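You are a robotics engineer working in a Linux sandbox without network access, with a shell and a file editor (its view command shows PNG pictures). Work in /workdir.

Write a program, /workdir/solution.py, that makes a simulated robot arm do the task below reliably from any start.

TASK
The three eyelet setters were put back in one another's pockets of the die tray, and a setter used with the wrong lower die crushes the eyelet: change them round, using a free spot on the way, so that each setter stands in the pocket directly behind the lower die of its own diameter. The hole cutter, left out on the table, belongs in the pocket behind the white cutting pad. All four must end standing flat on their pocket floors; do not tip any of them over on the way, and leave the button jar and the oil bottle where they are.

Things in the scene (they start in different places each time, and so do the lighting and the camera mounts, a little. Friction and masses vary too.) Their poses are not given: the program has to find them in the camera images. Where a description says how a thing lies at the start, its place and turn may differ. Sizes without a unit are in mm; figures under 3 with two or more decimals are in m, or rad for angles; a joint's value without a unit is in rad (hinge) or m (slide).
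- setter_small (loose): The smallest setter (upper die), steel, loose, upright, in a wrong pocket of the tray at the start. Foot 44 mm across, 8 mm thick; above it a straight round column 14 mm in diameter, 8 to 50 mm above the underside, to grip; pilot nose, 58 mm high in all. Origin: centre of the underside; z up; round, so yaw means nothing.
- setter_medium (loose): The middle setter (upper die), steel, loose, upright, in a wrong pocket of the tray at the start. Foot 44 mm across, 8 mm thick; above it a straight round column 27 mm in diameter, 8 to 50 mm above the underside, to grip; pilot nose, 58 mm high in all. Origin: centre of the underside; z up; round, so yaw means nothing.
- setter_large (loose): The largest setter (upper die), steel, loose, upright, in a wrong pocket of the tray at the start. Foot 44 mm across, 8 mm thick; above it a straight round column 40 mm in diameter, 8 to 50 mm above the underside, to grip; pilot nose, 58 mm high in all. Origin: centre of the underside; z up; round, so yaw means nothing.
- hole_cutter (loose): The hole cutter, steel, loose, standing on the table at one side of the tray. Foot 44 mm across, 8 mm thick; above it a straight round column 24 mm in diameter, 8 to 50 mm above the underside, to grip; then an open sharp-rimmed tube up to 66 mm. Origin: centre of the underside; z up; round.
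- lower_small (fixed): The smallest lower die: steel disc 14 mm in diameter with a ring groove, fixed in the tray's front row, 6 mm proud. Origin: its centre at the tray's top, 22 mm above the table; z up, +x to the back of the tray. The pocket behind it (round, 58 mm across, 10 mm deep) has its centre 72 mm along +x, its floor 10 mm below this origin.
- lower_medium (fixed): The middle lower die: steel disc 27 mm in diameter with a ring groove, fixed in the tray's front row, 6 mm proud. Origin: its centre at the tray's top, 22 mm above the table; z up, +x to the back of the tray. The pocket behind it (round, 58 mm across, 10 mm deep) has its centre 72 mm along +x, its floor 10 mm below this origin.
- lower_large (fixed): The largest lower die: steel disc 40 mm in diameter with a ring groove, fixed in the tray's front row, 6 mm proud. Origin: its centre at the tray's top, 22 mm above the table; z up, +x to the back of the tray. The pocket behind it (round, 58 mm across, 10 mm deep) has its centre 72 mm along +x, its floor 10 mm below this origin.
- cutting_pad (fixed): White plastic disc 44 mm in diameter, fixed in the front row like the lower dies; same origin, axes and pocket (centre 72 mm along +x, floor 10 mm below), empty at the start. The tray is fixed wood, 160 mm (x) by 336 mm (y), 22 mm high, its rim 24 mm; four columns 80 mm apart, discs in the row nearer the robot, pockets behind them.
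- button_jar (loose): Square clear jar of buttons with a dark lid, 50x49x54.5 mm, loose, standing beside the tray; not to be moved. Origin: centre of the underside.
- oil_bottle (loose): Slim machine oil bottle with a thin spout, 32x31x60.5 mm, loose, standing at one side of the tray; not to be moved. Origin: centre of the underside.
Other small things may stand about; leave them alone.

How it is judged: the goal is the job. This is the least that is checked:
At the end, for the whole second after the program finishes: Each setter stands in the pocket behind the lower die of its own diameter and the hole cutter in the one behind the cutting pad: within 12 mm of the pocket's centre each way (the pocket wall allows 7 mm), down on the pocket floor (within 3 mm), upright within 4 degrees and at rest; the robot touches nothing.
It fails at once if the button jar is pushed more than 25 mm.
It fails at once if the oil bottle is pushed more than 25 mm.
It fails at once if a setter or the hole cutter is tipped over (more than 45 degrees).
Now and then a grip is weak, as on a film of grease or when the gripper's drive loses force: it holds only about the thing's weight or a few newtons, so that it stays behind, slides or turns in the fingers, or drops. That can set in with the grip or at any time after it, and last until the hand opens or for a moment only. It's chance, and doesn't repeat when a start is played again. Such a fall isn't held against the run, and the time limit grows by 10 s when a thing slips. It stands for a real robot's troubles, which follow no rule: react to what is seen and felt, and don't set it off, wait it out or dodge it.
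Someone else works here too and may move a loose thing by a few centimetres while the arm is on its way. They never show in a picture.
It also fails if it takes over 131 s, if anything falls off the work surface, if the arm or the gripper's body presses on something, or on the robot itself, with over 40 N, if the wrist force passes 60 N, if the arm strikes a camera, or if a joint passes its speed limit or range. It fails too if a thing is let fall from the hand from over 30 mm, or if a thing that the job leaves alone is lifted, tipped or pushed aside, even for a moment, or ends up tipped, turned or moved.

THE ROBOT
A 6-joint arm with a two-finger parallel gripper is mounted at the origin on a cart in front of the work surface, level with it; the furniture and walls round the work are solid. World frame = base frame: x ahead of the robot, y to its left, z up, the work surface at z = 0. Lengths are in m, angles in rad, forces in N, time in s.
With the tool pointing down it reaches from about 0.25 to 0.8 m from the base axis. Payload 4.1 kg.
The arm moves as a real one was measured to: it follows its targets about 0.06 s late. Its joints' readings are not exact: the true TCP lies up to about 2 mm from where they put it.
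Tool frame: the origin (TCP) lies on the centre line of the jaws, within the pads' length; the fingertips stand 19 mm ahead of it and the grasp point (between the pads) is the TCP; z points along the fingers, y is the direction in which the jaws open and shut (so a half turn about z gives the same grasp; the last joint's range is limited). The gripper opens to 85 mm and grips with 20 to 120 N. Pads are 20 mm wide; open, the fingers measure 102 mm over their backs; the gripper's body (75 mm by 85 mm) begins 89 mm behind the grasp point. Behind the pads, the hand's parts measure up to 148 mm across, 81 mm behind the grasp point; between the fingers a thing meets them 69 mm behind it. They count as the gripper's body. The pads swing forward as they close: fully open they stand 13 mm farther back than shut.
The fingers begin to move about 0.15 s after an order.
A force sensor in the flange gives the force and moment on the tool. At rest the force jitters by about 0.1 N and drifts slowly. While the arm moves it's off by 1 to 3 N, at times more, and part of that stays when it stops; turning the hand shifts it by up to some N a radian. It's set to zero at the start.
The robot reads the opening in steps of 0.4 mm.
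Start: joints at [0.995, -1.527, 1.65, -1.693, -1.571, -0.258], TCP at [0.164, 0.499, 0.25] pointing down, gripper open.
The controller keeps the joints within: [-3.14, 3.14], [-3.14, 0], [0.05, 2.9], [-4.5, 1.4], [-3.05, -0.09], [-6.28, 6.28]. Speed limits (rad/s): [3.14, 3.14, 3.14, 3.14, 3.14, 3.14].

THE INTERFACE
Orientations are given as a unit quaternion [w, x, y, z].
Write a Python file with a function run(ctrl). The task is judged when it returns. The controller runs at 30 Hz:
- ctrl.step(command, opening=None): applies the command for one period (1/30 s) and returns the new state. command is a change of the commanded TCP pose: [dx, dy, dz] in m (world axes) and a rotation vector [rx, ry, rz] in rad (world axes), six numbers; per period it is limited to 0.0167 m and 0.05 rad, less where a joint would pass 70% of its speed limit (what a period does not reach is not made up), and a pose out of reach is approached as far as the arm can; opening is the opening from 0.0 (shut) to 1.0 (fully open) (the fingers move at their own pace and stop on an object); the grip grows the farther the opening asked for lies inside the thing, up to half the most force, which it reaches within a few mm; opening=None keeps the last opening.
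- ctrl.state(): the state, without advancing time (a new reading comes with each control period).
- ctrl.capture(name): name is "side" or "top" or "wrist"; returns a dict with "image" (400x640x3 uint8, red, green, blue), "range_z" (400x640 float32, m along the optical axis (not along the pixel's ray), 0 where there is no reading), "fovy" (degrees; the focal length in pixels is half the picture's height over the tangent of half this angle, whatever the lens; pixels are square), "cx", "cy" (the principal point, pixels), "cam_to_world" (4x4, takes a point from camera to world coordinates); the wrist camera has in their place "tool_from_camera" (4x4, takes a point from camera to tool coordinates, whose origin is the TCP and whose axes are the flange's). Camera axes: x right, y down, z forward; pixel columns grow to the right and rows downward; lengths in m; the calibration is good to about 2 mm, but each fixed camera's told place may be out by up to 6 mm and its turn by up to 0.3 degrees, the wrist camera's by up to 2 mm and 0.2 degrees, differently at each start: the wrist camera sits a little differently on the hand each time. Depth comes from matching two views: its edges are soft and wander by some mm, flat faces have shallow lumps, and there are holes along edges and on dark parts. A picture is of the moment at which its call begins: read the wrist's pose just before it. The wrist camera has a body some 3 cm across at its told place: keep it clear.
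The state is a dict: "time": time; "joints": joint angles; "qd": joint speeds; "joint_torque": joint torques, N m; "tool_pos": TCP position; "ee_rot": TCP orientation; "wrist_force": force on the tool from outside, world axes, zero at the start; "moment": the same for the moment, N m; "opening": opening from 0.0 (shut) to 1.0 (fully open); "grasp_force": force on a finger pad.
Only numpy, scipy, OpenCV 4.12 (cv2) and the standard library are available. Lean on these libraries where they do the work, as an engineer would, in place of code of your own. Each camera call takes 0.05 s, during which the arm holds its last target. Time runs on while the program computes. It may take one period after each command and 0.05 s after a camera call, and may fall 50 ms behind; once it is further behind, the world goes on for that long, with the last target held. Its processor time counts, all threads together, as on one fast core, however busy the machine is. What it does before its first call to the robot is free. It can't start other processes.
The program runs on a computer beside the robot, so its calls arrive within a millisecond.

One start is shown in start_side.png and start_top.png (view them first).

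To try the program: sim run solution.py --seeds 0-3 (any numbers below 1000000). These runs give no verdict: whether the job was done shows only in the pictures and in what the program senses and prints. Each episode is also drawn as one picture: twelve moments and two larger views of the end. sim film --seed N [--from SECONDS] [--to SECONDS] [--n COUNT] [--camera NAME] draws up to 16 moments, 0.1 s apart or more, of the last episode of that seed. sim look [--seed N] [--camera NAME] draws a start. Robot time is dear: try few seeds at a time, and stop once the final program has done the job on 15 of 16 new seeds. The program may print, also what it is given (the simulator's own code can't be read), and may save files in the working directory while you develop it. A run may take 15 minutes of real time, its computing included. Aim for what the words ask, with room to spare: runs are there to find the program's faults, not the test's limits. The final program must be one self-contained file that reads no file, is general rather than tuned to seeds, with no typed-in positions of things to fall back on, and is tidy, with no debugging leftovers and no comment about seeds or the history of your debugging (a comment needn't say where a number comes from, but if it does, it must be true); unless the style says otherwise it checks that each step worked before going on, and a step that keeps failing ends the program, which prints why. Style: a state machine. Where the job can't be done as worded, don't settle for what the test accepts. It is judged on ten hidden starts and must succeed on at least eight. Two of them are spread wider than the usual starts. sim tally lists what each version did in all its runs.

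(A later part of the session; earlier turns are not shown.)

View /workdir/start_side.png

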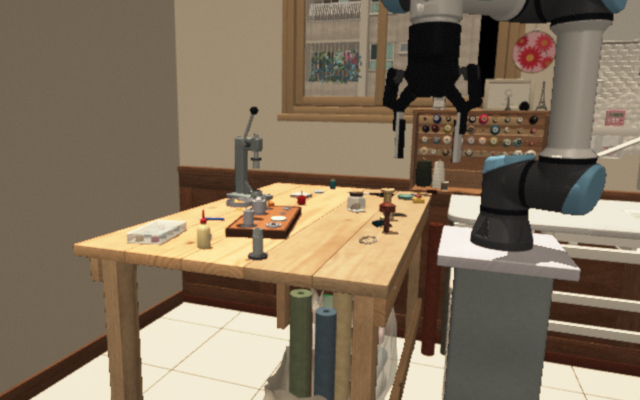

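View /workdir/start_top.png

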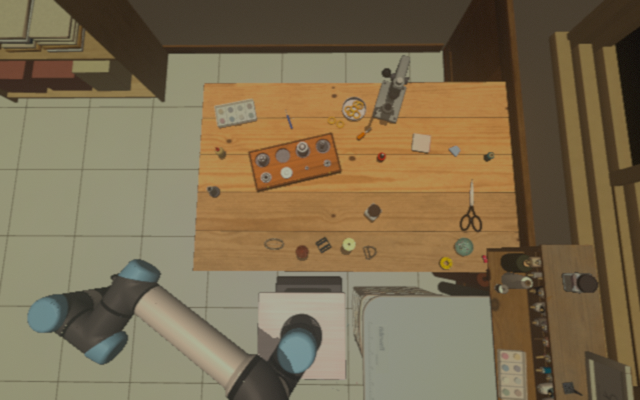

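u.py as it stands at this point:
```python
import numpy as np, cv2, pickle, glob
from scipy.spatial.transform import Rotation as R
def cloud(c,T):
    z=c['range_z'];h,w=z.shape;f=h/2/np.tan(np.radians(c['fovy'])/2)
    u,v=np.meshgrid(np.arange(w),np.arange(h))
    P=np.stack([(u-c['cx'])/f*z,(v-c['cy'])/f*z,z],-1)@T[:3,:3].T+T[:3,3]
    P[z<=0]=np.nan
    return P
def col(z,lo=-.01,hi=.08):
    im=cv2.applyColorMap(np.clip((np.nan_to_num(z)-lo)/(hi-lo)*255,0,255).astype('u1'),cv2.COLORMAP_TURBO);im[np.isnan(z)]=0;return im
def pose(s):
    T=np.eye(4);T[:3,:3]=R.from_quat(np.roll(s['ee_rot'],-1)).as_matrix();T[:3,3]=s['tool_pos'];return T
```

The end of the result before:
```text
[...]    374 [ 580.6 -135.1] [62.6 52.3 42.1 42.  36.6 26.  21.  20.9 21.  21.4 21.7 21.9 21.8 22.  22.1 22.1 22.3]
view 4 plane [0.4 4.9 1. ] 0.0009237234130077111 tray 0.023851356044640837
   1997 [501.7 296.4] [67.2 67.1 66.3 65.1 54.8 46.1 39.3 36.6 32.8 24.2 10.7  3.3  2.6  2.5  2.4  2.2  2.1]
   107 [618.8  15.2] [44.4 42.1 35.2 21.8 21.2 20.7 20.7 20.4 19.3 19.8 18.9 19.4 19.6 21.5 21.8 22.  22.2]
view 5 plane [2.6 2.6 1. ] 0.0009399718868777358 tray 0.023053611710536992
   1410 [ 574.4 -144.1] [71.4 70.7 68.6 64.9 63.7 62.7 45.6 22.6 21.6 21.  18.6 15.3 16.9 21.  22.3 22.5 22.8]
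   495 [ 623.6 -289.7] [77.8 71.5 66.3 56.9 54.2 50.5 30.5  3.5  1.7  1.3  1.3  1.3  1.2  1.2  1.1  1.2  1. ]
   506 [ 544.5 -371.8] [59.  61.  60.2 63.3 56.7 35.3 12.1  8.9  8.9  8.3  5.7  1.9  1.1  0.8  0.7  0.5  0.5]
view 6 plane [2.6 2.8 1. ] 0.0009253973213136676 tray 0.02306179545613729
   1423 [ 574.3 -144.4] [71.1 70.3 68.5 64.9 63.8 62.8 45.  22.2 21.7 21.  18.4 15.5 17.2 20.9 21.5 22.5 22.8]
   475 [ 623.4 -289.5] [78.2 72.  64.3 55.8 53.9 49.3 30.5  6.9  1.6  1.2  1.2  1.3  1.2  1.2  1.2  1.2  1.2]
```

```bash
cd /workdir; cat > probe.py <<'E'
import numpy as np, pickle, time, cv2
from scipy.spatial.transform import Rotation as R
def rot(s): return R.from_quat(np.roll(s['ee_rot'],-1))
def down(y): return R.from_euler('z',y)*R.from_euler('x',np.pi)
def run(ctrl):
    s=ctrl.state(); out={'top':ctrl.capture('top'),'w':[]}
    cur=[s['tool_pos'].copy(),rot(s)]
    def go(p,T=1.,op=None,yaw=73,cap=True,v=False):
        n=int(T*30);dp=np.array(p)-cur[0];dr=(down(np.radians(yaw))*cur[1].inv()).as_rotvec()
        t=np.linspace(0,1,n+1);u=np.diff(t**3*(10-15*t+6*t*t));L=[]
        for a in list(u)+[0]*3:
            s=ctrl.step(np.r_[dp*a,dr*a],op);L.append((round(s['opening']*85,1),round(s['grasp_force']),round(float(s['wrist_force'][2]),1)))
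        if v: print(L)
        cur[:]=[np.array(p),down(np.radians(yaw))]
        print(np.round(p,3),np.round((s['tool_pos']-p)*1000,2),s['wrist_force'].round(1),L[-1])
        if cap: out['w'].append((s,ctrl.capture('wrist')))
        return s
    go([.6,0,.2],2.5,cap=False)
    for x,y,z,d in [(.617,.010,.012,14),(.5948,-.067,.012,40),(.5744,-.143,.012,27),(.544,-.374,0,24)]:
        go([x-.0,y-.07,z+.11],1.5,1.)
        go([x,y,z+.095])
        go([x,y,z+.038],1,(d+30)/85,cap=False)
        go([x,y,z+.038],.8,(d-8)/85,v=d==14)
        go([x,y,.066+.038],v=d==40)
        s=go([x,y,z+.041],cap=False);f0=s['wrist_force'][2]
        for i in range(20):
            s=ctrl.step([0,0,-.0004,0,0,0]);cur[0][2]-=.0004
            print('   ',round((s['tool_pos'][2]-z)*1000,1),round(s['wrist_force'][2]-f0,1),end='')
            if s['wrist_force'][2]-f0>5:break
        print()
        go(cur[0].copy(),.7,(d+30)/85,cap=False,v=d==14)
        go([x,y,z+.11],1,1.,cap=False)
    pickle.dump(out,open('d/w1.pkl','wb'))
E
sim run probe.py --seeds 0; python3 -c "
from u import *
d=pickle.load(open('d/w1.pkl','rb'));o=[]
for s,c in d['w']:
    P=cloud(c,pose(s)@c['tool_from_camera']);o.append(np.hstack([c['image'][90:370,250:450,::-1],col(P[90:370,250:450,2],0,.15)]))
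cv2.imwrite('m.png',np.vstack([np.hstack(o[i:i+4]) for i in range(0,16,4)]))
"
```

View /workdir/m.png

```text
seed 0: ran (41.02 s)
  peaks (forces smoothed over 0.04 s; joint_speed as a share of its limit): {'wrist_N': 10.01, 'joint_speed': 0.34}
  printed:
    [0.6 0.  0.2] [ 0.    0.   -0.02] [-0.2  0.5 -0.3] (85.2, 0, -0.3)
    [ 0.617 -0.06   0.122] [-0.01  0.   -0.03] [-0.3  0.7  0.3] (85.2, 0, 0.3)
    [0.617 0.01  0.107] [-0.01  0.09  0.02] [-0.4 -0.  -0.4] (85.2, 0, -0.4)
    [0.617 0.01  0.05 ] [-0.04  0.02 -0.04] [-0.3  0.   0.5] (43.9, 0, 0.5)
    [(43.9, 0, 0.6), (43.9, 0, 0.5), (43.9, 0, 0.2), (43.9, 0, 0.3), (42.8, 0, 0.4), (37.9, 0, 0.7), (33.0, 0, 0.5), (28.1, 0, 0.2), (23.3, 0, 0.6), (18.4, 0, 0.3), (13.1, 1, 0.2), (9.0, 59, 7.9), (9.0, 61, 2.8), (9.0, 61, 3.0), (9.0, 61, 3.2), (9.0, 61, 2.8), (9.0, 61, 3.0), (9.0, 61, 2.7), (9.0, 61, 3.1), (9.0, 61, 3.0), (9.0, 61, 2.9), (9.0, 61, 3.2), (9.0, 61, 3.0), (9.0, 61, 3.3), (9.0, 61, 3.1), (9.0, 61, 2.7), (9.0, 61, 3.2)]
    [0.617 0.01  0.05 ] [ 0.21 -0.01  0.3 ] [-0.3  0.1  3.2] (9.0, 61, 3.2)
    [0.617 0.01  0.104] [-0.04  0.03 -0.02] [-0.2  0.1 -1.5] (9.0, 60, -1.5)
    [0.617 0.01  0.053] [-0.12  0.07 -0.17] [-0.7 -0.4 -0.7] (9.0, 60, -0.7)
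        40.9 0.0    40.7 0.1    40.4 0.5    40.0 -0.2    39.6 0.1    39.2 0.3    38.8 -0.1    38.4 0.0    38.2 8.9
    [(9.0, 62, 11.3), (9.0, 62, 10.9), (9.0, 61, 10.2), (9.0, 61, 9.7), (10.5, 36, 3.9), (15.0, 0, 0.6), (19.9, 0, 0.2), (24.8, 0, 0.3), (30.0, 0, 0.4), (34.9, 0, 0.5), (39.8, 0, 0.8), (43.5, 0, 0.3), (43.9, 0, 0.5), (43.9, 0, 0.4), (43.9, 0, 0.4), (43.9, 0, 0.3), (43.9, 0, 0.7), (43.9, 0, 0.6), (43.9, 0, 0.5), (43.9, 0, 0.5), (43.9, 0, 0.4), (43.9, 0, 0.5), (43.9, 0, 0.3), (43.9, 0, 0.3)]
    [0.617 0.01  0.049] [-0.02 -0.01  0.01] [-0.3  0.2  0.3] (43.9, 0, 0.3)
    [0.617 0.01  0.122] [0.06 0.01 0.08] [ 0.2 -0.  -1. ] (85.2, 0, -1.0)
    [ 0.595 -0.137  0.122] [-0.01 -0.03  0.02] [-0.6  0.7 -0. ] (85.2, 0, -0.0)
    [ 0.595 -0.067  0.107] [0.   0.1  0.03] [-0.2 -0.6  0.2] (85.2, 0, 0.2)
    [ 0.595 -0.067  0.05 ] [-0.04  0.03 -0.04] [-0.1  0.5  0.5] (70.2, 0, 0.5)
    [ 0.595 -0.067  0.05 ] [ 0.36 -0.1   0.55] [-0.5  0.7  6.4] (35.6, 61, 6.4)
    [(35.6, 61, 6.2), (35.6, 61, 5.6), (35.6, 61, 3.2), (35.6, 61, -0.2), (35.6, 60, -3.3), (35.6, 60, -3.1), (35.6, 60, -2.6), (35.6, 60, -3.4), (35.6, 60, -3.0), (35.6, 60, -2.7), (35.6, 60, -3.1), (35.6, 60, -3.8), (35.6, 60, -3.3), (35.6, 60, -3.3), (35.6, 60, -3.5), (35.6, 60, -3.7), (35.6, 60, -3.7), (35.6, 60, -3.2), (35.6, 60, -4.0), (35.6, 60, -3.4), (35.6, 60, -3.1), (35.6, 60, -4.4), (35.6, 60, -4.2), (35.6, 60, -3.8), (35.6, 60, -3.4), (35.6, 60, -2.7), (35.6, 60, -2.8), (35.6, 60, -3.1), (35.6, 60, -3.0), (35.6, 60, -2.8), (35.6, 60, -3.2), (35.6, 60, -3.0), (35.6, 60, -3.1)]
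    [ 0.595 -0.067  0.104] [-0.13  0.1  -0.21] [-0.5  0.6 -3.1] (35.6, 60, -3.1)
    [ 0.595 -0.067  0.053] [-0.2   0.12 -0.29] [ 0.3 -0.3 -2.3] (35.6, 60, -2.3)
        40.7 0.1    40.6 0.5    40.3 0.1    39.9 0.3    39.5 0.1    39.1 -0.0    38.7 10.3
    [ 0.595 -0.067  0.05 ] [0.01 0.02 0.03] [-0.6  0.2  0.3] (70.2, 0, 0.3)
    [ 0.595 -0.067  0.122] [0.05 0.01 0.1 ] [-0.4  0.5 -0.3] (85.2, 0, -0.3)
    [ 0.574 -0.213  0.122] [-0.03 -0.04 -0.03] [-0.   0.4 -0.4] (85.2, 0, -0.4)
    [ 0.574 -0.143  0.107] [-0.    0.07  0.05] [-0.1 -0.2 -0.3] (85.2, 0, -0.3)
    [ 0.574 -0.143  0.05 ] [-0.03 -0.   -0.04] [-0.4  0.4  0. ] (57.0, 0, 0.0)
    [ 0.574 -0.143  0.05 ] [ 0.28 -0.11  0.43] [-0.6  0.4  5.1] (22.5, 61, 5.1)
    [ 0.574 -0.143  0.104] [-0.12  0.07 -0.16] [-0.2  0.1 -2.9] (22.5, 60, -2.9)
    [ 0.574 -0.143  0.053] [-0.17  0.09 -0.25] [-0.7  0.4 -1.8] (22.5, 60, -1.8)
        40.7 -0.2    40.6 -0.1    40.3 0.0    39.9 0.4    39.5 -0.2    39.1 -0.1    38.7 -0.1    38.4 8.6
    [ 0.574 -0.143  0.05 ] [0.01 0.05 0.02] [-0.   0.5  0.8] (57.0, 0, 0.8)
    [ 0.574 -0.143  0.122] [0.02 0.01 0.08] [-0.1  0.1 -0.5] (85.2, 0, -0.5)
    [ 0.544 -0.444  0.11 ] [-0.08 -0.07 -0.05] [-0.2  0.5 -0. ] (85.2, 0, -0.0)
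    [ 0.544 -0.374  0.095] [0.01 0.07 0.01] [-0.2 -0.3  0.3] (85.2, 0, 0.3)
    [ 0.544 -0.374  0.038] [-0.03  0.02 -0.06] [0.1 0.1 0.5] (54.0, 0, 0.5)
    [ 0.544 -0.374  0.038] [ 0.17 -0.13  0.32] [-0.3 -0.1  3.5] (20.3, 61, 3.5)
    [ 0.544 -0.374  0.104] [-0.03  0.07 -0.07] [-0.1  0.4 -2.1] (20.3, 60, -2.1)
    [ 0.544 -0.374  0.041] [-0.1   0.13 -0.23] [ 0.2 -0.1 -1. ] (20.3, 60, -1.0)
        40.8 0.4    40.7 0.2    40.4 0.7    40.0 0.2    39.6 0.2    39.1 0.2    38.7 0.2    38.4 9.0
    [ 0.544 -0.374  0.038] [-0.    0.01  0.  ] [-0.4  0.1  0.8] (54.0, 0, 0.8)
    [ 0.544 -0.374  0.11 ] [ 0.03 -0.03  0.11] [-0.3  0.3 -0.1] (85.2, 0, -0.1)
seed 0 drawn, picture: /workdir/pics/film_3_0.png
1 run
```

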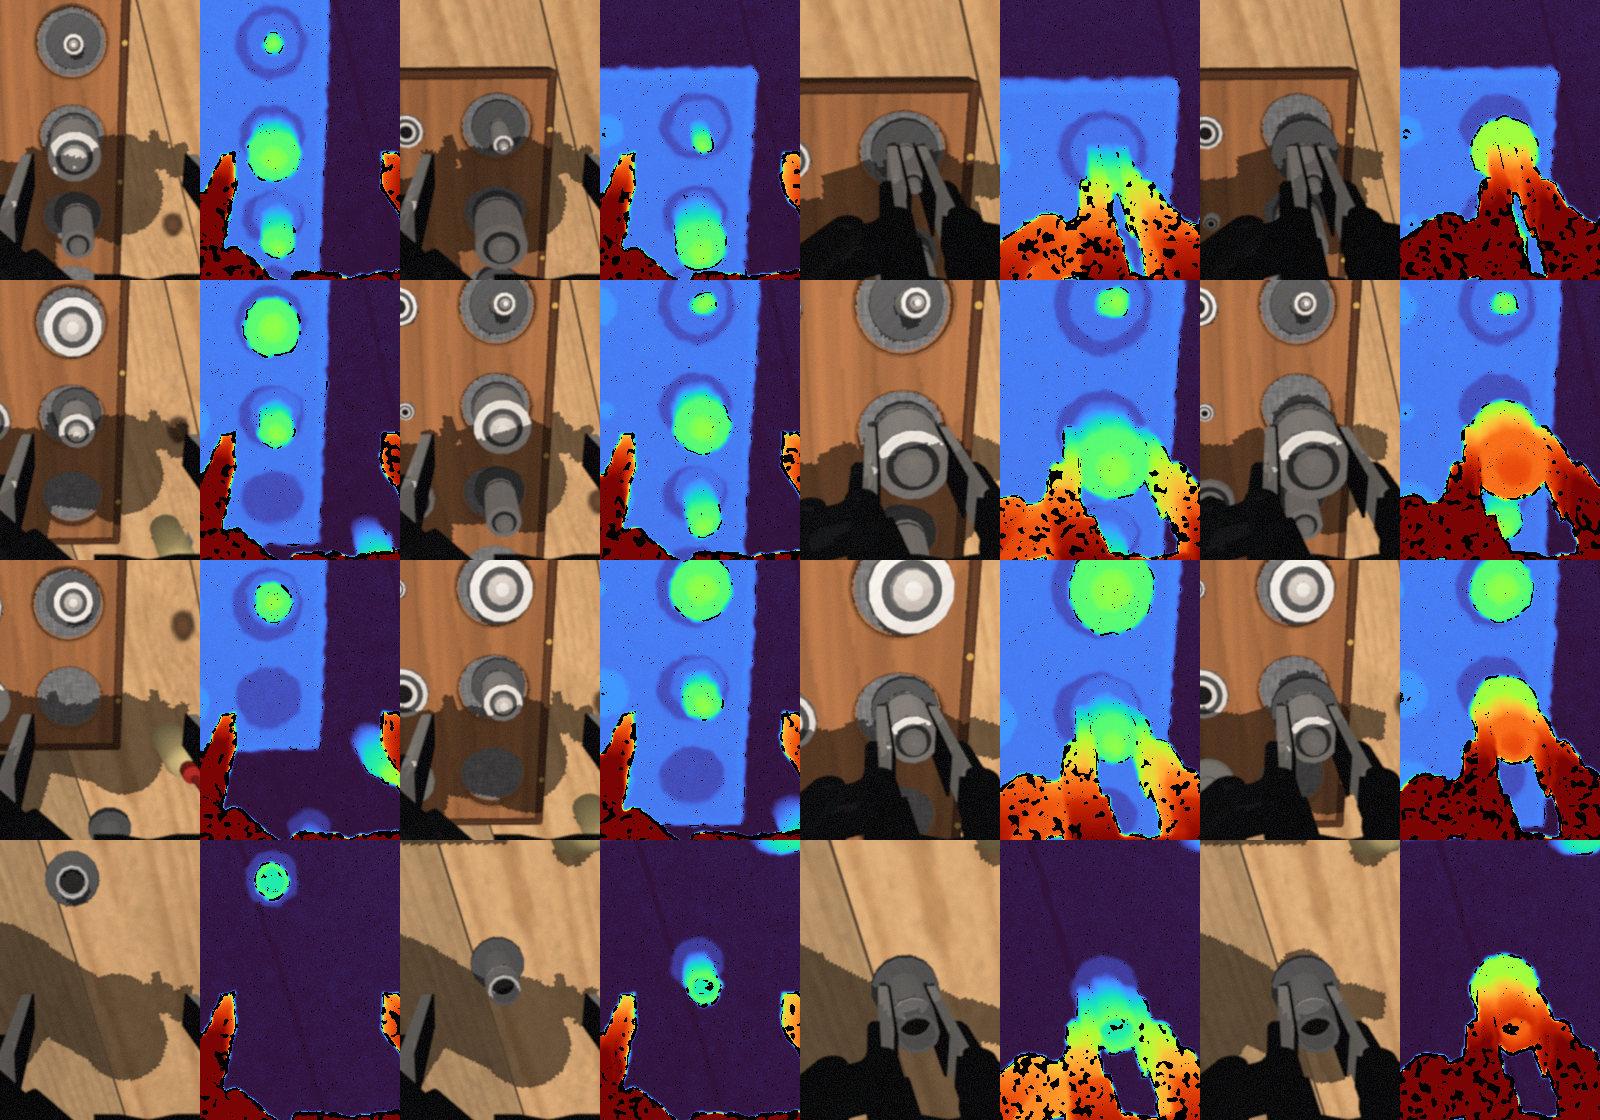

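```bash
cd /workdir; cat > solution.py <<'E'
"""Sort three eyelet setters and a hole cutter into their pockets of the die tray.

The top camera finds the tray and likely places of the cutter. All else is measured by
fitting the known shapes to the wrist camera's depth pictures. The pocket behind the
cutting pad is the free spot while the setters change round; the cutter goes in last.
The state machine is the class Job. Lengths are in m, angles in rad, forces in N.
"""
from collections import Counter, namedtuple

import cv2
import numpy as np
from scipy import ndimage
from scipy.optimize import least_squares, linear_sum_assignment
from scipy.spatial import cKDTree
from scipy.spatial.transform import Rotation

# The pieces: a foot, a column to grip and a nose, all round.
Shape = namedtuple("Shape", "radius nose_radius height")
SHAPES = {
    "small setter": Shape(0.007, 0.0045, 0.058),
    "medium setter": Shape(0.0135, 0.008, 0.058),
    "large setter": Shape(0.020, 0.011, 0.058),
    "hole cutter": Shape(0.012, 0.010, 0.066),
}
*SETTERS, CUTTER = SHAPES
FOOT_RADIUS, FOOT_TOP, COLUMN_TOP = 0.022, 0.008, 0.050

# The tray, about its centre: x to the back, y along the rows.
TRAY_HALF = np.array([0.080, 0.168])
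TRAY_TOP, POCKET_FLOOR, DISC_TOP = 0.022, 0.012, 0.028
POCKET_RADIUS, PAD_RADIUS = 0.029, 0.022
POCKETS = np.array([[0.036, y] for y in (-0.12, -0.04, 0.04, 0.12)])
DISCS = POCKETS - [0.072, 0.0]

# Handling.
RATE = 30
FULL_OPENING = 0.085
SURVEY_HEIGHT, LOOK_HEIGHT = 0.20, 0.15  # TCP above the table
GRIP_HEIGHT = 0.037                      # TCP above a piece's underside
HOVER_GAP = 0.032                        # TCP above a piece's top
CARRY_HEIGHT = 0.066                     # a carried piece's underside above the table
JAW_PLAY, SQUEEZE = 0.030, 0.009         # opening asked for, over and under the column
TOUCH_FORCE, FIRM_GRIP = 5.0, 25.0
UPRIGHT = np.radians(6)                  # a smaller measured lean is taken for noise
MAX_MISFIT = 0.25                        # share of a piece's pixels that may disagree
MAX_TRIES = 5
UP = np.array([0.0, 0.0, 1.0])

# A piece as seen: centre of its underside, its axis, and how badly the shape fits.
Piece = namedtuple("Piece", "base axis misfit")


class GiveUp(Exception):
    """The job cannot go on; the message says why."""


def flat_distance(a, b):
    return np.linalg.norm(np.asarray(a)[..., :2] - np.asarray(b)[..., :2], axis=-1)


def lean(axis):
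    return np.arccos(np.clip(axis[2], -1, 1))


def hand_rotation(yaw, axis=UP):
    """The hand pointing down along an axis, with its camera side towards yaw."""
    tilt = Rotation.align_vectors([axis], [UP])[0]
    return tilt * Rotation.from_euler("xz", [np.pi, yaw])


def along(corners, shares):
    """The points at the given shares of a polyline's length."""
    corners = np.asarray(corners)
    run = np.r_[0, np.cumsum(np.linalg.norm(np.diff(corners, axis=0), axis=1) + 1e-9)]
    return np.stack([np.interp(shares * run[-1], run, c) for c in corners.T], axis=-1)


def length(corners):
    return np.linalg.norm(np.diff(corners, axis=0), axis=1).sum()


# ---------------------------------------------------------------- seeing

class View:
    """A picture as world points, shifted in height to put the table at z = 0."""

    def __init__(self, shot, state=None):
        self.image = shot["image"]
        self.depth = shot["range_z"]
        self.valid = self.depth > 0
        rows, cols = np.indices(self.depth.shape, dtype=np.float32)
        focal = len(rows) / 2 / np.tan(np.radians(shot["fovy"]) / 2)
        rays = np.dstack([(cols - shot["cx"]) / focal, (rows - shot["cy"]) / focal,
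                          np.ones_like(rows)])
        if state is None:
            camera = shot["cam_to_world"]
        else:
            mount = shot["tool_from_camera"]
            tool = np.eye(4)
            tool[:3, :3] = Rotation.from_quat(state["ee_rot"], scalar_first=True).as_matrix()
            tool[:3, 3] = state["tool_pos"]
            camera = tool @ mount
            in_tool = cv2.transform(rays * self.depth[..., None], mount[:3])
            self.valid &= ~self._hand(in_tool, state["opening"] * FULL_OPENING)
        self.rays = cv2.transform(rays, camera[:3, :3])
        self.points = camera[:3, 3] + self.rays * self.depth[..., None]
        self.z = self.points[..., 2]
        table = self.z[self.valid & (np.abs(self.z) < (0.016 if state is None else 0.007))]
        self.shift = -np.median(table) * UP if len(table) > 1000 else np.zeros(3)
        self.points += self.shift
        self.eye = camera[:3, 3] + self.shift

    def _hand(self, in_tool, opening):
        """The pixels that show the gripper, or are blurred by it."""
        x, y, z = np.moveaxis(in_tool, -1, 0)
        fingers = (z < 0.021) & (np.abs(x) < 0.013) & (np.abs(y) > opening / 2 + 0.001)
        hand = self.valid & (fingers | (z < -0.036))
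        return cv2.dilate(hand.astype(np.uint8), np.ones((9, 9), np.uint8)) > 0

    def on_plane(self, z, pixels=np.s_[:, :]):
        """Where the pixels' rays meet the level plane at height z."""
        rays = self.rays[pixels]
        return self.eye[:2] + rays[..., :2] * ((z - self.eye[2]) / rays[..., 2:])

    def tops(self, above, least_pixels):
        """The centre of the top of each thing that is taller than the given height."""
        mask = (self.valid & (self.z > above)).astype(np.uint8)
        labels, _ = ndimage.label(cv2.morphologyEx(mask, cv2.MORPH_CLOSE, np.ones((3, 3))))
        found = []
        for label, box in enumerate(ndimage.find_objects(labels), 1):
            points = self.points[box][(labels[box] == label) & (mask[box] > 0)]
            if len(points) >= least_pixels:
                level = np.percentile(points[:, 2], 90) - 0.015
                found.append(points[points[:, 2] > level].mean(axis=0))
        return found

    def greyness(self, pixels):
        """The share of the pixels that have next to no colour, as steel has."""
        colours = self.image[pixels].astype(float)
        grey = np.ptp(colours, axis=-1) < 0.25 * colours.max(axis=-1) + 5
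        return grey.sum() / max(grey.size, 1)


class Tray:
    """The tray's pose and the radii of its discs."""

    def __init__(self, centre, yaw, disc_radii=(0, 0, 0, 0)):
        self.centre, self.yaw, self.disc_radii = np.asarray(centre), yaw, disc_radii
        self.axes = np.array([[np.cos(yaw), np.sin(yaw)], [-np.sin(yaw), np.cos(yaw)]])

    def to_world(self, local):
        return self.centre + np.asarray(local) @ self.axes

    def to_local(self, world):
        return (np.asarray(world)[..., :2] - self.centre) @ self.axes.T

    def pocket(self, column):
        return np.r_[self.to_world(POCKETS[column]), POCKET_FLOOR]

    def outside(self, world):
        """How far points lie outside the tray's outline (negative inside)."""
        beyond = np.abs(self.to_local(world)) - TRAY_HALF
        return np.maximum(beyond[..., 0], beyond[..., 1])

    def height(self, world, softness=0.002):
        """The height of the empty tray or the table, with soft edges."""
        def within(distance):
            return 0.5 - 0.5 * np.tanh(distance / softness)

        x, y = np.moveaxis(self.to_local(world), -1, 0)
        column = np.digitize(y, (POCKETS[1:, 1] + POCKETS[:-1, 1]) / 2)
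        y = y - POCKETS[column, 1]
        pocket = within(np.hypot(x - POCKETS[0, 0], y) - POCKET_RADIUS)
        disc = within(np.hypot(x - DISCS[0, 0], y) - np.take(self.disc_radii, column))
        return (TRAY_TOP * within(self.outside(world)) + (POCKET_FLOOR - TRAY_TOP) * pocket
                + (DISC_TOP - TRAY_TOP) * disc)


def spot_tray(view):
    """Match the tray's outline to the top camera's heights; None if it fits nowhere."""
    cell, size, corner = 0.005, 280, np.array([0.0, -0.7])
    points = view.points[view.valid & (np.abs(view.z - 0.03) < 0.05)]
    edges = [start + cell * np.arange(size + 1) for start in corner]
    raised = np.clip(points[:, 2] / TRAY_TOP, 0, 1)
    total, count = (ndimage.gaussian_filter(np.histogram2d(*points.T[:2], edges, weights=w)[0], 1)
                    for w in (raised, None))
    relief = (total / (count + 0.01)).astype(np.float32)
    half = 44
    offsets = cell * (np.dstack(np.indices((2 * half + 1,) * 2)) - half)
    best, best_score = None, 0.5
    for yaw in np.radians(np.arange(-75, 76, 3)):
        outside = Tray([0, 0], yaw).outside(offsets)
        inner, border = outside < 0, (outside >= 0) & (outside < 0.025)
        kernel = (inner / inner.sum() - border / border.sum()).astype(np.float32)
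        _, score, _, place = cv2.minMaxLoc(cv2.matchTemplate(relief, kernel, cv2.TM_CCORR))
        if score > best_score:
            best_score = score
            best = Tray(corner + cell * (np.array(place[::-1]) + half + 0.5), yaw)
    return best


def spot_cutter(view, tray):
    """Places in the top picture where the cutter may stand, the likeliest first."""
    ranked = []
    ground = view.on_plane(FOOT_TOP)
    for top in view.tops(above=0.016, least_pixels=6):
        if tray.outside(top) > 0.01 and 0.3 < np.hypot(*top[:2]) < 0.85 and top[2] < 0.08:
            distance = flat_distance(ground, top)
            foot, around = distance < FOOT_RADIUS, (distance > 0.032) & (distance < 0.045)
            bulk = np.mean(view.z[distance < 0.045] > 0.03)
            score = view.greyness(foot) - view.greyness(around) - bulk - tray.outside(top)
            ranked.append((score, top[:2]))
    return [place for _, place in sorted(ranked, key=lambda entry: -entry[0])]


def fit_tray(view, guess, turn=False):
    """Refine the tray's place, and its yaw if asked; None if the picture disagrees."""
    sparse = np.s_[::3, ::3]
    places, heights = view.on_plane(TRAY_TOP, sparse), view.z[sparse]
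    use = view.valid[sparse] & (np.abs(heights - 0.013) < 0.02) & (guess.outside(places) < 0.025)
    places, heights = places[use], heights[use]
    if len(heights) < 300:
        return None

    def moved(p):
        return Tray(guess.centre + p[:2], guess.yaw + (p[2] if turn else 0), guess.disc_radii)

    change = np.zeros(3 if turn else 2)
    for softness in (0.006, 0.002):
        fit = least_squares(lambda p: moved(p).height(places, softness) - heights, change,
                            loss="soft_l1", f_scale=0.003, x_scale=0.01, ftol=1e-4, max_nfev=20)
        change = fit.x
    return moved(change) if np.mean(np.abs(fit.fun) > 0.008) < 0.15 else None


def read_discs(view, tray):
    """The column in which each piece belongs; None if the discs do not look as they should."""
    places = view.on_plane(DISC_TOP)
    radii, whiteness = [], []
    for centre in tray.to_world(DISCS):
        distance = np.where(view.valid, flat_distance(places, centre), np.inf)
        wood = np.median(view.z[(distance > 0.028) & (distance < 0.034)])
        proud = view.z[distance < 0.028] > wood + (DISC_TOP - TRAY_TOP) / 2
        radii.append(0.028 * np.sqrt(proud.mean()))
        face = view.image[flat_distance(places, centre) < 0.017]
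        whiteness.append(np.percentile(face.min(axis=-1), 10))
    small, medium, *wide = np.argsort(radii)
    large, pad = sorted(wide, key=lambda column: whiteness[column])
    homes = dict(zip(SHAPES, (small, medium, large, pad)))
    if np.all(np.abs(radii - disc_radii(homes)) < 0.0045):
        return homes
    return None


def disc_radii(homes):
    radii = np.full(len(DISCS), PAD_RADIUS)
    for name in SETTERS:
        radii[homes[name]] = SHAPES[name].radius
    return radii


def render(shape, base, axis, eye, rays):
    """The depth at which each ray meets a piece (inf where it misses)."""
    eye_along, rays_along = (eye - base) @ axis, rays @ axis
    eye_across = eye - base - eye_along * axis
    a = np.einsum("...i,...i", rays, rays) - rays_along ** 2 + 1e-12
    b = rays @ eye_across
    depth = np.full(a.shape, np.inf)
    for radius, top in ((FOOT_RADIUS, FOOT_TOP), (shape.radius, COLUMN_TOP),
                        (shape.nose_radius, shape.height - 0.002)):
        root = np.sqrt(np.maximum(b * b - a * (eye_across @ eye_across - radius ** 2), 0))
        enter = np.maximum((-b - root) / a, (top - eye_along) / rays_along)
        leave = np.minimum((-b + root) / a, -eye_along / rays_along)
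        depth = np.where(enter < leave, np.minimum(depth, enter), depth)
    return depth


def fit_piece(view, tray, name, base, axis=UP):
    """Fit a piece's shape to the depth picture, starting from a guess of its pose."""
    shape = SHAPES[name]
    grip = base + GRIP_HEIGHT * axis
    sparse = np.s_[::2, ::2]
    near = flat_distance(view.on_plane(base[2] + 0.025, sparse), base) < 0.045
    if near.sum() < 200:
        return Piece(base, axis, 1.0)
    box = ndimage.find_objects(near.astype(int))[0]
    rays, seen, valid = (a[sparse][box].copy() for a in (view.rays, view.depth, view.valid))
    if valid.sum() < 200:
        return Piece(base, axis, 1.0)
    ground = (tray.height(view.on_plane(TRAY_TOP, sparse)[box]) - view.eye[2]) / rays[..., 2]

    def pose(p):
        direction = axis + np.r_[0.03 * p[3:], 0]
        direction /= np.linalg.norm(direction)
        return grip + 0.001 * p[:3] - GRIP_HEIGHT * direction, direction

    def errors(p):
        depth = np.minimum(render(shape, *pose(p), view.eye, rays), ground)
        return (cv2.GaussianBlur(depth, (0, 0), 1.0) - seen)[valid]

    def slopes(p):
        return np.stack([errors(p + step) - errors(p - step) for step in np.eye(5) / 2], axis=1)

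    fit = least_squares(errors, np.zeros(5), slopes, loss="soft_l1", f_scale=0.002,
                        x_scale=3.0, ftol=1e-3, max_nfev=20)
    base, axis = pose(fit.x)
    outline = np.isfinite(render(shape, base, axis, view.eye, rays))[valid]
    wrong = np.abs(fit.fun[outline]) > 0.007
    return Piece(base, axis, wrong.mean() if len(wrong) > 40 else 1.0)


def find_piece(view, tray, name, near, reach, others):
    """The best match to a piece among the things that stand near a place, or None."""
    fits = []
    for top in view.tops(above=0.042, least_pixels=25):
        if flat_distance(top, near) < reach and all(flat_distance(top, o) > 0.02 for o in others):
            piece = fit_piece(view, tray, name, top - (SHAPES[name].height - 0.006) * UP)
            foot = flat_distance(view.on_plane(piece.base[2] + FOOT_TOP), piece.base) < 0.018
            if (piece.misfit < MAX_MISFIT and -0.008 < piece.base[2] < DISC_TOP + 0.008
                    and view.greyness(foot) > 0.6):
                fits.append(piece)
    return min(fits, key=lambda piece: piece.misfit, default=None)


def clutter(view, tray):
    """Points of whatever stands on the table around the tray."""
    points = view.points[view.valid & (view.z > 0.018) & (view.z < 0.35)]
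    return points[tray.outside(points) > 0.012]


# ---------------------------------------------------------------- planning

def plan_carry(tray, start, goal, obstacles):
    """The lowest, then shortest, route for a piece's underside.

    Going round the other pieces keeps one that slips from falling onto them.
    """
    start_y, goal_y = tray.to_local(start)[1], tray.to_local(goal)[1]
    routes = [[start[:2], goal[:2]]]
    for lane in (-0.025, -0.045, -0.13):
        turn_in = tray.to_world([lane, goal_y])
        routes.append([start[:2], turn_in, goal[:2]])
        for y in (start_y, np.clip(start_y, -TRAY_HALF[1], TRAY_HALF[1])):
            routes.append([start[:2], tray.to_world([lane, y]), turn_in, goal[:2]])

    def height(route):
        path = cKDTree(along(route, np.linspace(0, 1, 80)))
        gaps = path.query(obstacles[:, :2], distance_upper_bound=FOOT_RADIUS + 0.02)[0]
        return max(CARRY_HEIGHT, obstacles[np.isfinite(gaps), 2].max(initial=0) + 0.03)

    route = min(routes, key=lambda route: length(route) + 10 * height(route))
    return np.c_[route, np.full(len(route), height(route))]


def plan_grasp_yaw(name, piece, preferred, obstacles):
    """The yaw nearest to the preferred one that leaves the fingers room."""
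    tall = obstacles[obstacles[:, 2] > piece.base[2] + 0.012]
    if not len(tall):
        return preferred
    tree = cKDTree(tall[:, :2])
    grip = (piece.base + GRIP_HEIGHT * piece.axis)[:2]
    spans = SHAPES[name].radius + JAW_PLAY / 2 + np.array([0.005, 0.02])

    def merit(turn):
        jaws = [-np.sin(preferred + turn), np.cos(preferred + turn)]
        room = tree.query(grip + np.outer(np.r_[spans, -spans], jaws))[0].min()
        return min(room, 0.035) - 0.004 * abs(turn)

    return preferred + max(np.radians(np.arange(-105, 61, 15)), key=merit)


# ---------------------------------------------------------------- moving

class Arm:
    """Smooth and guarded moves; each starts and ends at rest."""

    def __init__(self, ctrl):
        self.ctrl = ctrl
        self.camera_offset = ctrl.capture("wrist")["tool_from_camera"][:3, 3]
        self.state = ctrl.state()

    @property
    def position(self):
        return np.array(self.state["tool_pos"])

    @property
    def rotation(self):
        return Rotation.from_quat(self.state["ee_rot"], scalar_first=True)

    @property
    def opening(self):
        return self.state["opening"] * FULL_OPENING

    def step(self, shift=(0, 0, 0), turn=(0, 0, 0), opening=None):
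        share = None if opening is None else opening / FULL_OPENING
        self.state = self.ctrl.step(np.r_[shift, turn].astype(float), share)

    def rest(self, periods=3):
        """Hold still; returns the mean wrist force."""
        forces = []
        for _ in range(periods):
            self.step()
            forces.append(self.state["wrist_force"])
        return np.mean(forces, axis=0)

    def move(self, *corners, rotation=None, speed=0.35, opening=None, stop=lambda: False):
        """Pass through the corners, rounding them; False if stop() cut the move short."""
        corners = [self.position, *corners]
        turn = np.zeros(3) if rotation is None else (rotation * self.rotation.inv()).as_rotvec()
        way = length(corners)
        duration = max(1.5 * way / speed, 1.2 * np.linalg.norm(turn), np.sqrt(4 * way), 0.1)
        t = np.pad(np.linspace(0, 1, int(duration * RATE) + 2), 4, mode="edge")
        shares = t * t * (3 - 2 * t)
        poses = np.c_[along(corners, shares), np.outer(shares, turn)]
        poses = ndimage.gaussian_filter1d(poses, 2.0, axis=0, mode="nearest", radius=4)
        for change in np.diff(poses, axis=0):
            self.step(change[:3], change[3:], opening)
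            if stop():
                self.step(change[:3] / 2, change[3:] / 2)
                self.rest()
                return False
        self.rest()
        return True

    def feel(self, goal, speed, opening=None, stop=lambda: False):
        """Creep straight to the goal, slowest at the end; True if something was touched."""
        free = self.rest()
        way = goal - self.position
        left = np.linalg.norm(way)
        direction = way / max(left, 1e-9)
        while left > 1e-6 and not stop():
            stride = min(left, np.clip(2.5 * left, 0.012, speed) / RATE)
            self.step(stride * direction, opening=opening)
            left -= stride
            if np.linalg.norm(self.state["wrist_force"] - free) > TOUCH_FORCE:
                if np.linalg.norm(self.rest() - free) > 0.8 * TOUCH_FORCE:
                    return True
        self.rest()
        return False

    def set_jaws(self, opening):
        """Open or close, and wait until the fingers stand still."""
        readings = []
        while len(readings) < 9 or (np.ptp(readings[-4:]) > 0.0005 and len(readings) < 2 * RATE):
            self.step(opening=opening)
            readings.append(self.opening)

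    def rise(self, height, opening=None):
        if self.position[2] < height - 0.002:
            self.move(np.r_[self.position[:2], height], opening=opening)

    def look(self):
        self.state = self.ctrl.state()
        return View(self.ctrl.capture("wrist"), self.state)

    def look_down_on(self, place, yaw, height=LOOK_HEIGHT):
        """Take a picture with the open hand's camera straight above a place."""
        rotation = hand_rotation(yaw)
        goal = np.r_[place[:2] - rotation.apply(self.camera_offset)[:2], height]
        self.move(np.r_[self.position[:2], max(self.position[2], LOOK_HEIGHT)], goal,
                  rotation=rotation, opening=FULL_OPENING)
        return self.look()


# ---------------------------------------------------------------- the state machine

class Job:
    """Each state is a method that does one step, checks it and returns the next state.

    find_tray > survey > choose > (find_cutter) > locate > approach > grasp > lift > carry
    > align > lower > release > verify > choose ... > inspect. A step that fails leads back
    to an earlier state, by way of put_back or recover if the piece has slipped.
    """

    def __init__(self, ctrl):
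        self.ctrl = ctrl
        self.arm = Arm(ctrl)
        self.failures = Counter()
        self.tray = None
        self.homes = {}                    # name -> the column it belongs in
        self.pieces = {}                   # name -> Piece as last seen
        self.cutter_places = []            # where the cutter may stand
        self.far_clutter = self.near_clutter = np.empty((0, 3))
        self.name = self.column = None     # the piece being moved, and where to
        self.yaw = self.route = self.held_width = self.touchdown = None

    def run(self):
        state = self.find_tray
        try:
            while state:
                state = state()
            print("Done: all four pieces stand in their pockets.")
        except GiveUp as reason:
            print(f"Gave up: {reason}")
            self.withdraw()

    # Helpers.

    def retry(self, state, reason):
        """Count a failure and go on with the given state, unless it keeps happening."""
        reason = f"{self.name}: {reason}" if self.name else reason
        self.failures[reason] += 1
        if self.failures[reason] >= MAX_TRIES:
            raise GiveUp(f"{reason} ({MAX_TRIES} times)")
        print(f"{self.arm.state['time']:.1f} s: {reason}")
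        return state

    def withdraw(self):
        """Set down whatever is held and get clear."""
        if self.held_width is not None:
            self.arm.feel(np.r_[self.arm.position[:2], GRIP_HEIGHT - 0.004], 0.02, stop=self.lost)
            self.let_go()
        self.arm.rise(LOOK_HEIGHT)

    def let_go(self):
        self.arm.set_jaws(self.width + JAW_PLAY)
        self.held_width = None

    @property
    def width(self):
        return 2 * SHAPES[self.name].radius

    @property
    def tray_yaw(self):
        """The hand's yaw at which the jaws open across the row of pockets."""
        return self.tray.yaw + np.pi / 2

    def others(self):
        return {name: piece.base for name, piece in self.pieces.items() if name != self.name}

    def obstacles(self):
        """Points to keep clear of: the clutter and the tops of the other pieces."""
        points = np.vstack([self.far_clutter, self.near_clutter])
        points = [points[flat_distance(points, self.pieces[self.name].base) > 0.028]]
        angles = np.linspace(0, 2 * np.pi, 16)
        ring = np.c_[np.cos(angles), np.sin(angles), np.zeros(16)]
        for name, base in self.others().items():
            points.append(base + SHAPES[name].radius * ring + SHAPES[name].height * UP)
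        return np.vstack(points)

    def find(self, view, near, reach):
        return find_piece(view, self.tray, self.name, near, reach, self.others().values())

    def seated(self, piece, column):
        offset = piece.base - self.tray.pocket(column)
        return np.hypot(*offset[:2]) < 0.011 and abs(offset[2]) < 0.004 and lean(piece.axis) < UPRIGHT

    def is_free(self, column):
        return all(flat_distance(base, self.tray.pocket(column)) > POCKET_RADIUS + FOOT_RADIUS
                   for base in self.others().values())

    def lost(self):
        """Whether the jaws have closed past where the column was."""
        return self.arm.opening < self.width - SQUEEZE + 0.0015

    def see_held(self, view):
        """The piece in the hand, in the picture's frame; None if it is not seen there."""
        for hang in (GRIP_HEIGHT, GRIP_HEIGHT + 0.015):
            piece = fit_piece(view, self.tray, self.name, self.arm.position + view.shift - hang * UP)
            if piece.misfit < MAX_MISFIT and flat_distance(piece.base, self.arm.position) < 0.025:
                return piece
        return None

    # States.

    def find_tray(self):
        view = View(self.ctrl.capture("top"))
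        self.tray = spot_tray(view)
        if self.tray is None:
            return self.retry(self.find_tray, "the top camera shows no tray")
        self.cutter_places = spot_cutter(view, self.tray)
        # From so far away thin things look lower than they are.
        self.far_clutter = clutter(view, self.tray) * [1, 1, 1.25]
        return self.survey

    def survey(self):
        """Measure the tray, read its discs and tell the setters apart."""
        view = self.arm.look_down_on(self.tray.centre, self.tray.yaw, SURVEY_HEIGHT)
        tray = fit_tray(view, self.tray, turn=True)
        if tray is None:
            return self.retry(self.survey, "the wrist camera shows no tray")
        self.tray = tray
        self.homes = read_discs(view, tray)
        if self.homes is None:
            return self.retry(self.survey, "the lower dies cannot be told apart")
        tray.disc_radii = disc_radii(self.homes)
        tops = [top for top in view.tops(above=0.042, least_pixels=25) if tray.outside(top) < 0]
        if len(tops) < len(SETTERS):
            return self.retry(self.survey, "a setter is missing from the tray")
        fits = [[fit_piece(view, tray, name, np.r_[top[:2], POCKET_FLOOR]) for top in tops]
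                for name in SETTERS]
        pairs = linear_sum_assignment([[piece.misfit for piece in row] for row in fits])
        self.pieces = {SETTERS[i]: fits[i][j] for i, j in zip(*pairs)}
        if any(piece.misfit > MAX_MISFIT for piece in self.pieces.values()):
            return self.retry(self.survey, "the setters cannot be told apart")
        return self.choose

    def choose(self):
        """Next is a setter whose pocket is free, else one that makes room, last the cutter."""
        astray = [name for name, piece in self.pieces.items()
                  if not self.seated(piece, self.homes[name])]
        if not astray:
            return self.inspect if CUTTER in self.pieces else self.find_cutter
        moves = [(name, self.homes[name]) for name in astray]
        detours = [(flat_distance(self.pieces[name].base, self.tray.pocket(column)), name, column)
                   for name in astray for column in range(len(POCKETS))]
        moves += [(name, column) for way, name, column in sorted(detours) if way > POCKET_RADIUS]
        for self.name, self.column in moves:
            if self.is_free(self.column):
                return self.locate
        raise GiveUp("no pocket is free")

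    def find_cutter(self):
        self.name = CUTTER
        if not self.cutter_places:
            raise GiveUp("nothing on the table looks like the hole cutter")
        place = self.cutter_places.pop(0)
        piece = self.find(self.arm.look_down_on(place, self.tray_yaw), place, 0.15)
        if piece is None:
            self.cutter_places.insert(2, place)
            return self.retry(self.find_cutter, "not found where the top camera suggested")
        self.pieces[CUTTER] = piece
        if flat_distance(piece.base, place) < 0.08:
            self.far_clutter = self.far_clutter[flat_distance(self.far_clutter, place) > 0.035]
        return self.choose

    def locate(self):
        """Look at the piece from above and choose how to take it."""
        last = self.pieces[self.name].base
        view = self.arm.look_down_on(last, self.tray_yaw)
        piece = self.find(view, last, 0.15)
        if piece is None:
            view = self.arm.look_down_on(last, self.tray_yaw, SURVEY_HEIGHT + 0.08)
            piece = self.find(view, last, 0.3)
        if piece is None:
            return self.retry(self.locate, "not seen standing anywhere near")
        self.pieces[self.name] = piece
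        if flat_distance(piece.base, last) > 0.02:
            return self.retry(self.locate, "not where it was last seen")
        self.near_clutter = clutter(view, self.tray)[::4]
        self.yaw = plan_grasp_yaw(self.name, piece, self.tray_yaw, self.obstacles())
        return self.approach

    def approach(self):
        """Look again from just above the piece, then bring the jaws down round its column."""
        piece = self.pieces[self.name]
        axis = piece.axis if lean(piece.axis) > UPRIGHT else UP
        grip = piece.base + GRIP_HEIGHT * piece.axis
        back = (SHAPES[self.name].height + HOVER_GAP - GRIP_HEIGHT) * axis
        self.arm.move(grip + back + 0.025 * UP, grip + back, rotation=hand_rotation(self.yaw, axis))
        if np.linalg.norm(self.arm.position - grip - back) > 0.004:
            return self.retry(self.locate, "the arm does not get there")
        seen = self.find(self.arm.look(), grip, 0.03)
        if seen is None or flat_distance(seen.base + GRIP_HEIGHT * seen.axis, grip) > 0.004:
            return self.retry(self.locate, "moved while the arm was on its way")
        if self.arm.feel(grip, 0.04, opening=self.width + JAW_PLAY):
            self.arm.move(grip + back)
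            return self.retry(self.locate, "the fingers met something on the way down")
        return self.grasp

    def grasp(self):
        self.route = plan_carry(self.tray, self.arm.position, self.tray.pocket(self.column),
                                self.obstacles())
        self.arm.set_jaws(self.width - SQUEEZE)
        self.held_width = self.arm.opening
        if self.lost() or self.held_width > self.width + 0.003:
            return self.retry(self.recover, "the jaws did not close on the column")
        if self.arm.state["grasp_force"] < FIRM_GRIP:
            return self.retry(self.recover, "the grip is weak")
        return self.lift

    def lift(self):
        """Lift straight up and see that the piece has come along."""
        if not self.arm.move(self.route[0] + GRIP_HEIGHT * UP, rotation=hand_rotation(self.yaw),
                             stop=self.lost):
            return self.retry(self.recover, "slipped out on lifting")
        view = self.arm.look()
        held = self.see_held(view)
        if (held is None or held.base[2] - view.shift[2] < self.route[0, 2] - 0.008
                or lean(held.axis) > 2 * UPRIGHT or self.arm.state["grasp_force"] < FIRM_GRIP):
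            return self.retry(self.put_back, "loose in the fingers")
        return self.carry

    def carry(self):
        if not self.arm.move(*(self.route[1:] + GRIP_HEIGHT * UP), speed=0.2,
                             rotation=hand_rotation(self.tray_yaw), stop=self.lost):
            return self.retry(self.recover, "slipped out on the way")
        return self.align

    def align(self):
        """Centre the foot over the pocket, both measured in the same picture."""
        view = self.arm.look()
        held, tray = self.see_held(view), fit_tray(view, self.tray) or self.tray
        self.arm.step()
        if self.lost():
            return self.retry(self.recover, "slipped out over the pocket")
        if held is None:
            return self.retry(self.align, "not seen in the hand")
        self.touchdown = self.arm.position + tray.pocket(self.column) - held.base
        self.arm.move(np.r_[self.touchdown[:2], self.arm.position[2]])
        return self.lower

    def lower(self):
        """Go down by feel all the way: a piece that has slid meets the floor early."""
        top = self.arm.position
        touched = self.arm.feel(self.touchdown - 0.004 * UP, 0.025, stop=self.lost)
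        if self.lost():
            return self.retry(self.recover, "slipped out over the pocket")
        if touched and self.arm.position[2] > self.touchdown[2] + 0.005:
            held = self.see_held(self.arm.look())
            if held is None or held.base[2] > POCKET_FLOOR + 0.005:
                self.arm.move(top)
                return self.retry(self.align, "caught above the pocket floor")
        return self.release

    def release(self):
        self.let_go()
        if self.arm.opening < self.width + JAW_PLAY / 2:
            return self.retry(self.release, "the jaws did not open")
        self.arm.rise(POCKET_FLOOR + SHAPES[self.name].height + HOVER_GAP + 0.01, FULL_OPENING)
        return self.verify

    def verify(self):
        pocket = self.tray.pocket(self.column)
        piece = self.find(self.arm.look(), pocket, 0.05)
        self.pieces[self.name] = piece or Piece(pocket, UP, 1.0)
        if piece is None or not self.seated(piece, self.column):
            return self.retry(self.locate, "does not stand flat in the pocket")
        offset = 1000 * flat_distance(piece.base, pocket)
        print(f"{self.arm.state['time']:.1f} s: {self.name} stands in pocket {self.column}, "
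              f"{offset:.1f} mm off centre")
        return self.choose

    def put_back(self):
        """Set a loosely held piece down where it came from, to grip it anew."""
        height = self.pieces[self.name].base[2] + GRIP_HEIGHT - 0.002
        self.arm.feel(np.r_[self.arm.position[:2], height], 0.025, stop=self.lost)
        return self.recover

    def recover(self):
        """Open, get clear and look for the piece under the hand."""
        self.let_go()
        self.pieces[self.name] = Piece(np.r_[self.arm.position[:2], 0], UP, 1.0)
        self.arm.rise(LOOK_HEIGHT)
        return self.locate

    def inspect(self):
        """Look over the whole tray, with the hand well clear of it."""
        view = self.arm.look_down_on(self.tray.to_world(POCKETS.mean(axis=0)), self.tray.yaw,
                                     SURVEY_HEIGHT)
        self.tray = fit_tray(view, self.tray) or self.tray
        for self.name, self.column in self.homes.items():
            piece = self.find(view, self.tray.pocket(self.column), 0.04)
            if piece is None or not self.seated(piece, self.column):
                return self.retry(self.locate, "not seated at the final look")
        return None


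def run(ctrl):
    Job(ctrl).run()
E
cat > t1.py <<'E'
from u import *
from solution import *
import time
np.set_printoptions(precision=1,suppress=True,linewidth=200)
d=pickle.load(open('d/w0.pkl','rb'))
def tm(f,*a,**k):
    t=time.process_time();r=f(*a,**k);print('[%s %dms]'%(f.__name__,1000*(time.process_time()-t)),end=' ');return r
def pp(p): return (p.base*1000,np.degrees(p.axis[:2]),round(float(p.misfit),2))
v=tm(View,d['top']);tr=tm(spot_tray,v);print(tr.centre*1000,np.degrees(tr.yaw));print(np.array(tm(spot_cutter,v,tr))*1000)
s,c=d['w'][0];v=tm(View,c,s);tr=tm(fit_tray,v,tr,True);print(tr.centre*1000,np.degrees(tr.yaw));h=tm(read_discs,v,tr);print(h);tr.disc_radii=disc_radii(h)
print([tr.pocket(i)*1000 for i in range(4)])
for top in v.tops(.042,25):
    for n in SHAPES: print(n,*pp(tm(fit_piece,v,tr,n,top-.052*UP)))
    print()
d=pickle.load(open('d/w1.pkl','rb'))
for k,(n,b) in enumerate(zip(['small setter','large setter','medium setter',CUTTER],[(.617,.010,.012),(.5948,-.067,.012),(.5744,-.143,.012),(.544,-.374,0)])):
    for j in range(4):
        s,c=d['w'][4*k+j];v=View(c,s);b=np.array(b)
        if j==3:b[2]=.066
        t=tm(fit_tray,v,tr)
        print(n,j,*pp(tm(fit_piece,v,tr,n,b+[.002,-.002,.003])),t and (t.centre-tr.centre)*1000, v.shift[2].round(4))
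E
OMP_NUM_THREADS=1 python3 t1.py
```

```text
[View 31ms] [spot_tray 67ms] [552.5 -97.5] -18.0
[spot_cutter 65ms] [[ 543.6 -369. ]
 [ 708.1 -463.8]
 [ 486.8  308.6]
 [ 623.2 -286.3]
 [ 658.   294.3]
 [ 255.1 -534.8]
 [ 302.4   -1.8]]
[View 22ms] [fit_tray 33ms] [548.  -92.1] -16.484339609928004
[read_discs 49ms] {'small setter': np.int64(2), 'medium setter': np.int64(3), 'large setter': np.int64(1), 'hole cutter': np.int64(0)}
[array([ 548.4, -217.4,   12. ]), array([ 571.1, -140.7,   12. ]), array([593.8, -64. ,  12. ]), array([616.5,  12.8,  12. ])]
[fit_piece 27ms] small setter [ 623.5 -292.7   18.7] [ 1. 25.] 0.58
[fit_piece 16ms] medium setter [ 623.8 -289.4   -2.3] [-0.2  7.6] 0.09
[fit_piece 19ms] large setter [ 619.  -298.9   -9.5] [ 4.7 11.8] 0.19
[fit_piece 13ms] hole cutter [ 622.5 -286.4   -5.6] [2.4 2.9] 0.11

[fit_piece 29ms] small setter [593.5 -65.9  48.5] [-2.9 -0.4] 0.31
[fit_piece 23ms] medium setter [592.7 -65.9  21.3] [-2.1 -4.7] 0.62
[fit_piece 23ms] large setter [592.4 -66.2  11.4] [ 0.3 -0.1] 0.04
[fit_piece 26ms] hole cutter [599.4 -54.3  13.2] [ -8.1 -16.8] 0.57

[fit_piece 27ms] small setter [ 573.9 -139.6   16.5] [ 0.9 -0.6] 0.43
[fit_piece 12ms] medium setter [ 574.3 -139.7    9.5] [0.4 1.7] 0.03
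[fit_piece 21ms] large setter [ 568.2 -137.7   -9.5] [ 6.9 -9. ] 0.55
[fit_piece 11ms] hole cutter [ 575.4 -136.4    8.6] [0.1 0. ] 0.18

[fit_piece 31ms] small setter [616.   12.6  11.9] [-0.3 -0. ] 0.03
[fit_piece 22ms] medium setter [617.6  18.5 -18.6] [-4.1 -7.8] 0.37
[fit_piece 24ms] large setter [615.5  14.2 -29. ] [-0.2 -1.3] 0.17
[fit_piece 23ms] hole cutter [620.8  12.8 -19.6] [-7.2  1.4] 0.44

[fit_piece 15ms] small setter [654.8 298.8   1.3] [-0.9 -4. ] 0.44
[fit_piece 20ms] medium setter [650.1 296.4 -14.3] [7.4 1. ] 0.06
[fit_piece 21ms] large setter [654.3 300.9 -25. ] [2.2 3.5] 0.18
[fit_piece 21ms] hole cutter [655.6 298.  -20.3] [-1.2 -4.5] 0.13

[fit_piece 52ms] small setter [475.5 -69.1 137.9] [30.7 15.3] 1.0
[fit_piece 49ms] medium setter [478.4 -65.5 149.3] [34.1 10.6] 1.0
[fit_piece 31ms] large setter [449.8 -73.6 155.9] [29.  15.8] 1.0
[fit_piece 46ms] hole cutter [467.4 -73.8 147.8] [37.3 17.6] 1.0

[fit_piece 44ms] small setter [493.6  97.9  91.2] [ 11.7 -19.4] 1.0
[fit_piece 28ms] medium setter [475.2 114.3 147.1] [ -8. -26.] 1.0
[fit_piece 61ms] large setter [492.   97.2 151.2] [ 26.3 -19. ] 1.0
[fit_piece 53ms] hole cutter [495.2  95.3 165.6] [ 37.3 -26.4] 1.0

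[fit_piece 40ms] small setter [484.1 -65.4 147. ] [32.7  9.9] 1.0
[fit_piece 49ms] medium setter [484.6 -66.4 155.2] [32.8 15. ] 1.0
[fit_piece 39ms] large setter [442.  -80.1 171.3] [39.1 18.9] 1.0
[fit_piece 57ms] hole cutter [483.5 -68.4 159.4] [31.6 16. ] 1.0

[fit_piece 26ms] small setter [490.9 298.7  51.5] [ 16.9 -13.4] 0.43
[fit_piece 25ms] medium setter [491.6 304.4  31. ] [ 1.9 -4.6] 0.53
[fit_piece 13ms] large setter [490.4 304.4  19.4] [-3.6  1.9] 0.3
[fit_piece 19ms] hole cutter [492.6 299.8  22.9] [-0.4 -1.6] 0.53

[fit_tray 29ms] [fit_piece 17ms] small setter 0 [616.9   9.2  11.7] [ 0.1 -0.3] 0.01 [ 0.5 -4.9] -0.0011
[fit_tray 21ms] [fit_piece 18ms] small setter 1 [617.4   9.1  11.6] [-0.4  0.1] 0.01 [ 1.  -3.8] -0.0011
[fit_tray 23ms] [fit_piece 25ms] small setter 2 [617.1   9.   11.8] [ 3.3 -2. ] 0.01 [ 0.9 -3.8] -0.0012
[fit_tray 19ms] [fit_piece 23ms] small setter 3 [616.8   8.5  65.6] [ 3.4 -3.1] 0.08 [ 1.  -3.8] -0.0011
[fit_tray 22ms] [fit_piece 19ms] large setter 0 [594.2 -70.7  12.3] [-1.3  0.5] 0.06 [ 0.4 -4.8] -0.001
[fit_tray 31ms] [fit_piece 21ms] large setter 1 [593.7 -70.3  11.5] [0.4 0.9] 0.02 [ 0.6 -4.7] -0.001
[fit_tray 39ms] [fit_piece 24ms] large setter 2 [593.6 -70.2  11.6] [ 1.9 -0.5] 0.02 [ 0.4 -5. ] -0.001
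[fit_tray 25ms] [fit_piece 28ms] large setter 3 [593.5 -70.1  65.8] [ 1.4 -0.9] 0.05 [ 0.6 -4.8] -0.001
[fit_tray 24ms] [fit_piece 35ms] medium setter 0 [ 574.9 -142.4   10.9] [-0.8 -0.7] 0.08 [ 0.2 -5.2] -0.0009
[fit_tray 22ms] [fit_piece 20ms] medium setter 1 [ 574.6 -142.2   11.1] [ 0.1 -0.5] 0.03 [ 0.4 -4.9] -0.001
[fit_tray 28ms] [fit_piece 19ms] medium setter 2 [ 574.8 -143.2   11.5] [ 2.2 -0.8] 0.02 [ 0.2 -5.6] -0.001
[fit_tray 24ms] [fit_piece 57ms] medium setter 3 [ 574.4 -143.6   65.4] [2.2 0. ] 0.04 [ 0.5 -5. ] -0.0009
[fit_tray 5ms] [fit_piece 23ms] hole cutter 0 [ 543.5 -373.2   -1.2] [-0.1  0.2] 0.3 [15.9 11.7] -0.0011
[fit_tray 16ms] [fit_piece 18ms] hole cutter 1 [ 544.  -372.8    0.3] [-0.2 -0.8] 0.16 [-0.4 -6.4] -0.001
[fit_tray 19ms] [fit_piece 32ms] hole cutter 2 [ 544.5 -373.7    1.1] [ 0.6 -0.4] 0.16 [-0.7 -6.8] -0.0011
[fit_tray 15ms] [fit_piece 30ms] hole cutter 3 [ 544.2 -373.4   66.8] [ 0.8 -0.5] 0.18 [-0.5 -6.4] -0.001
```

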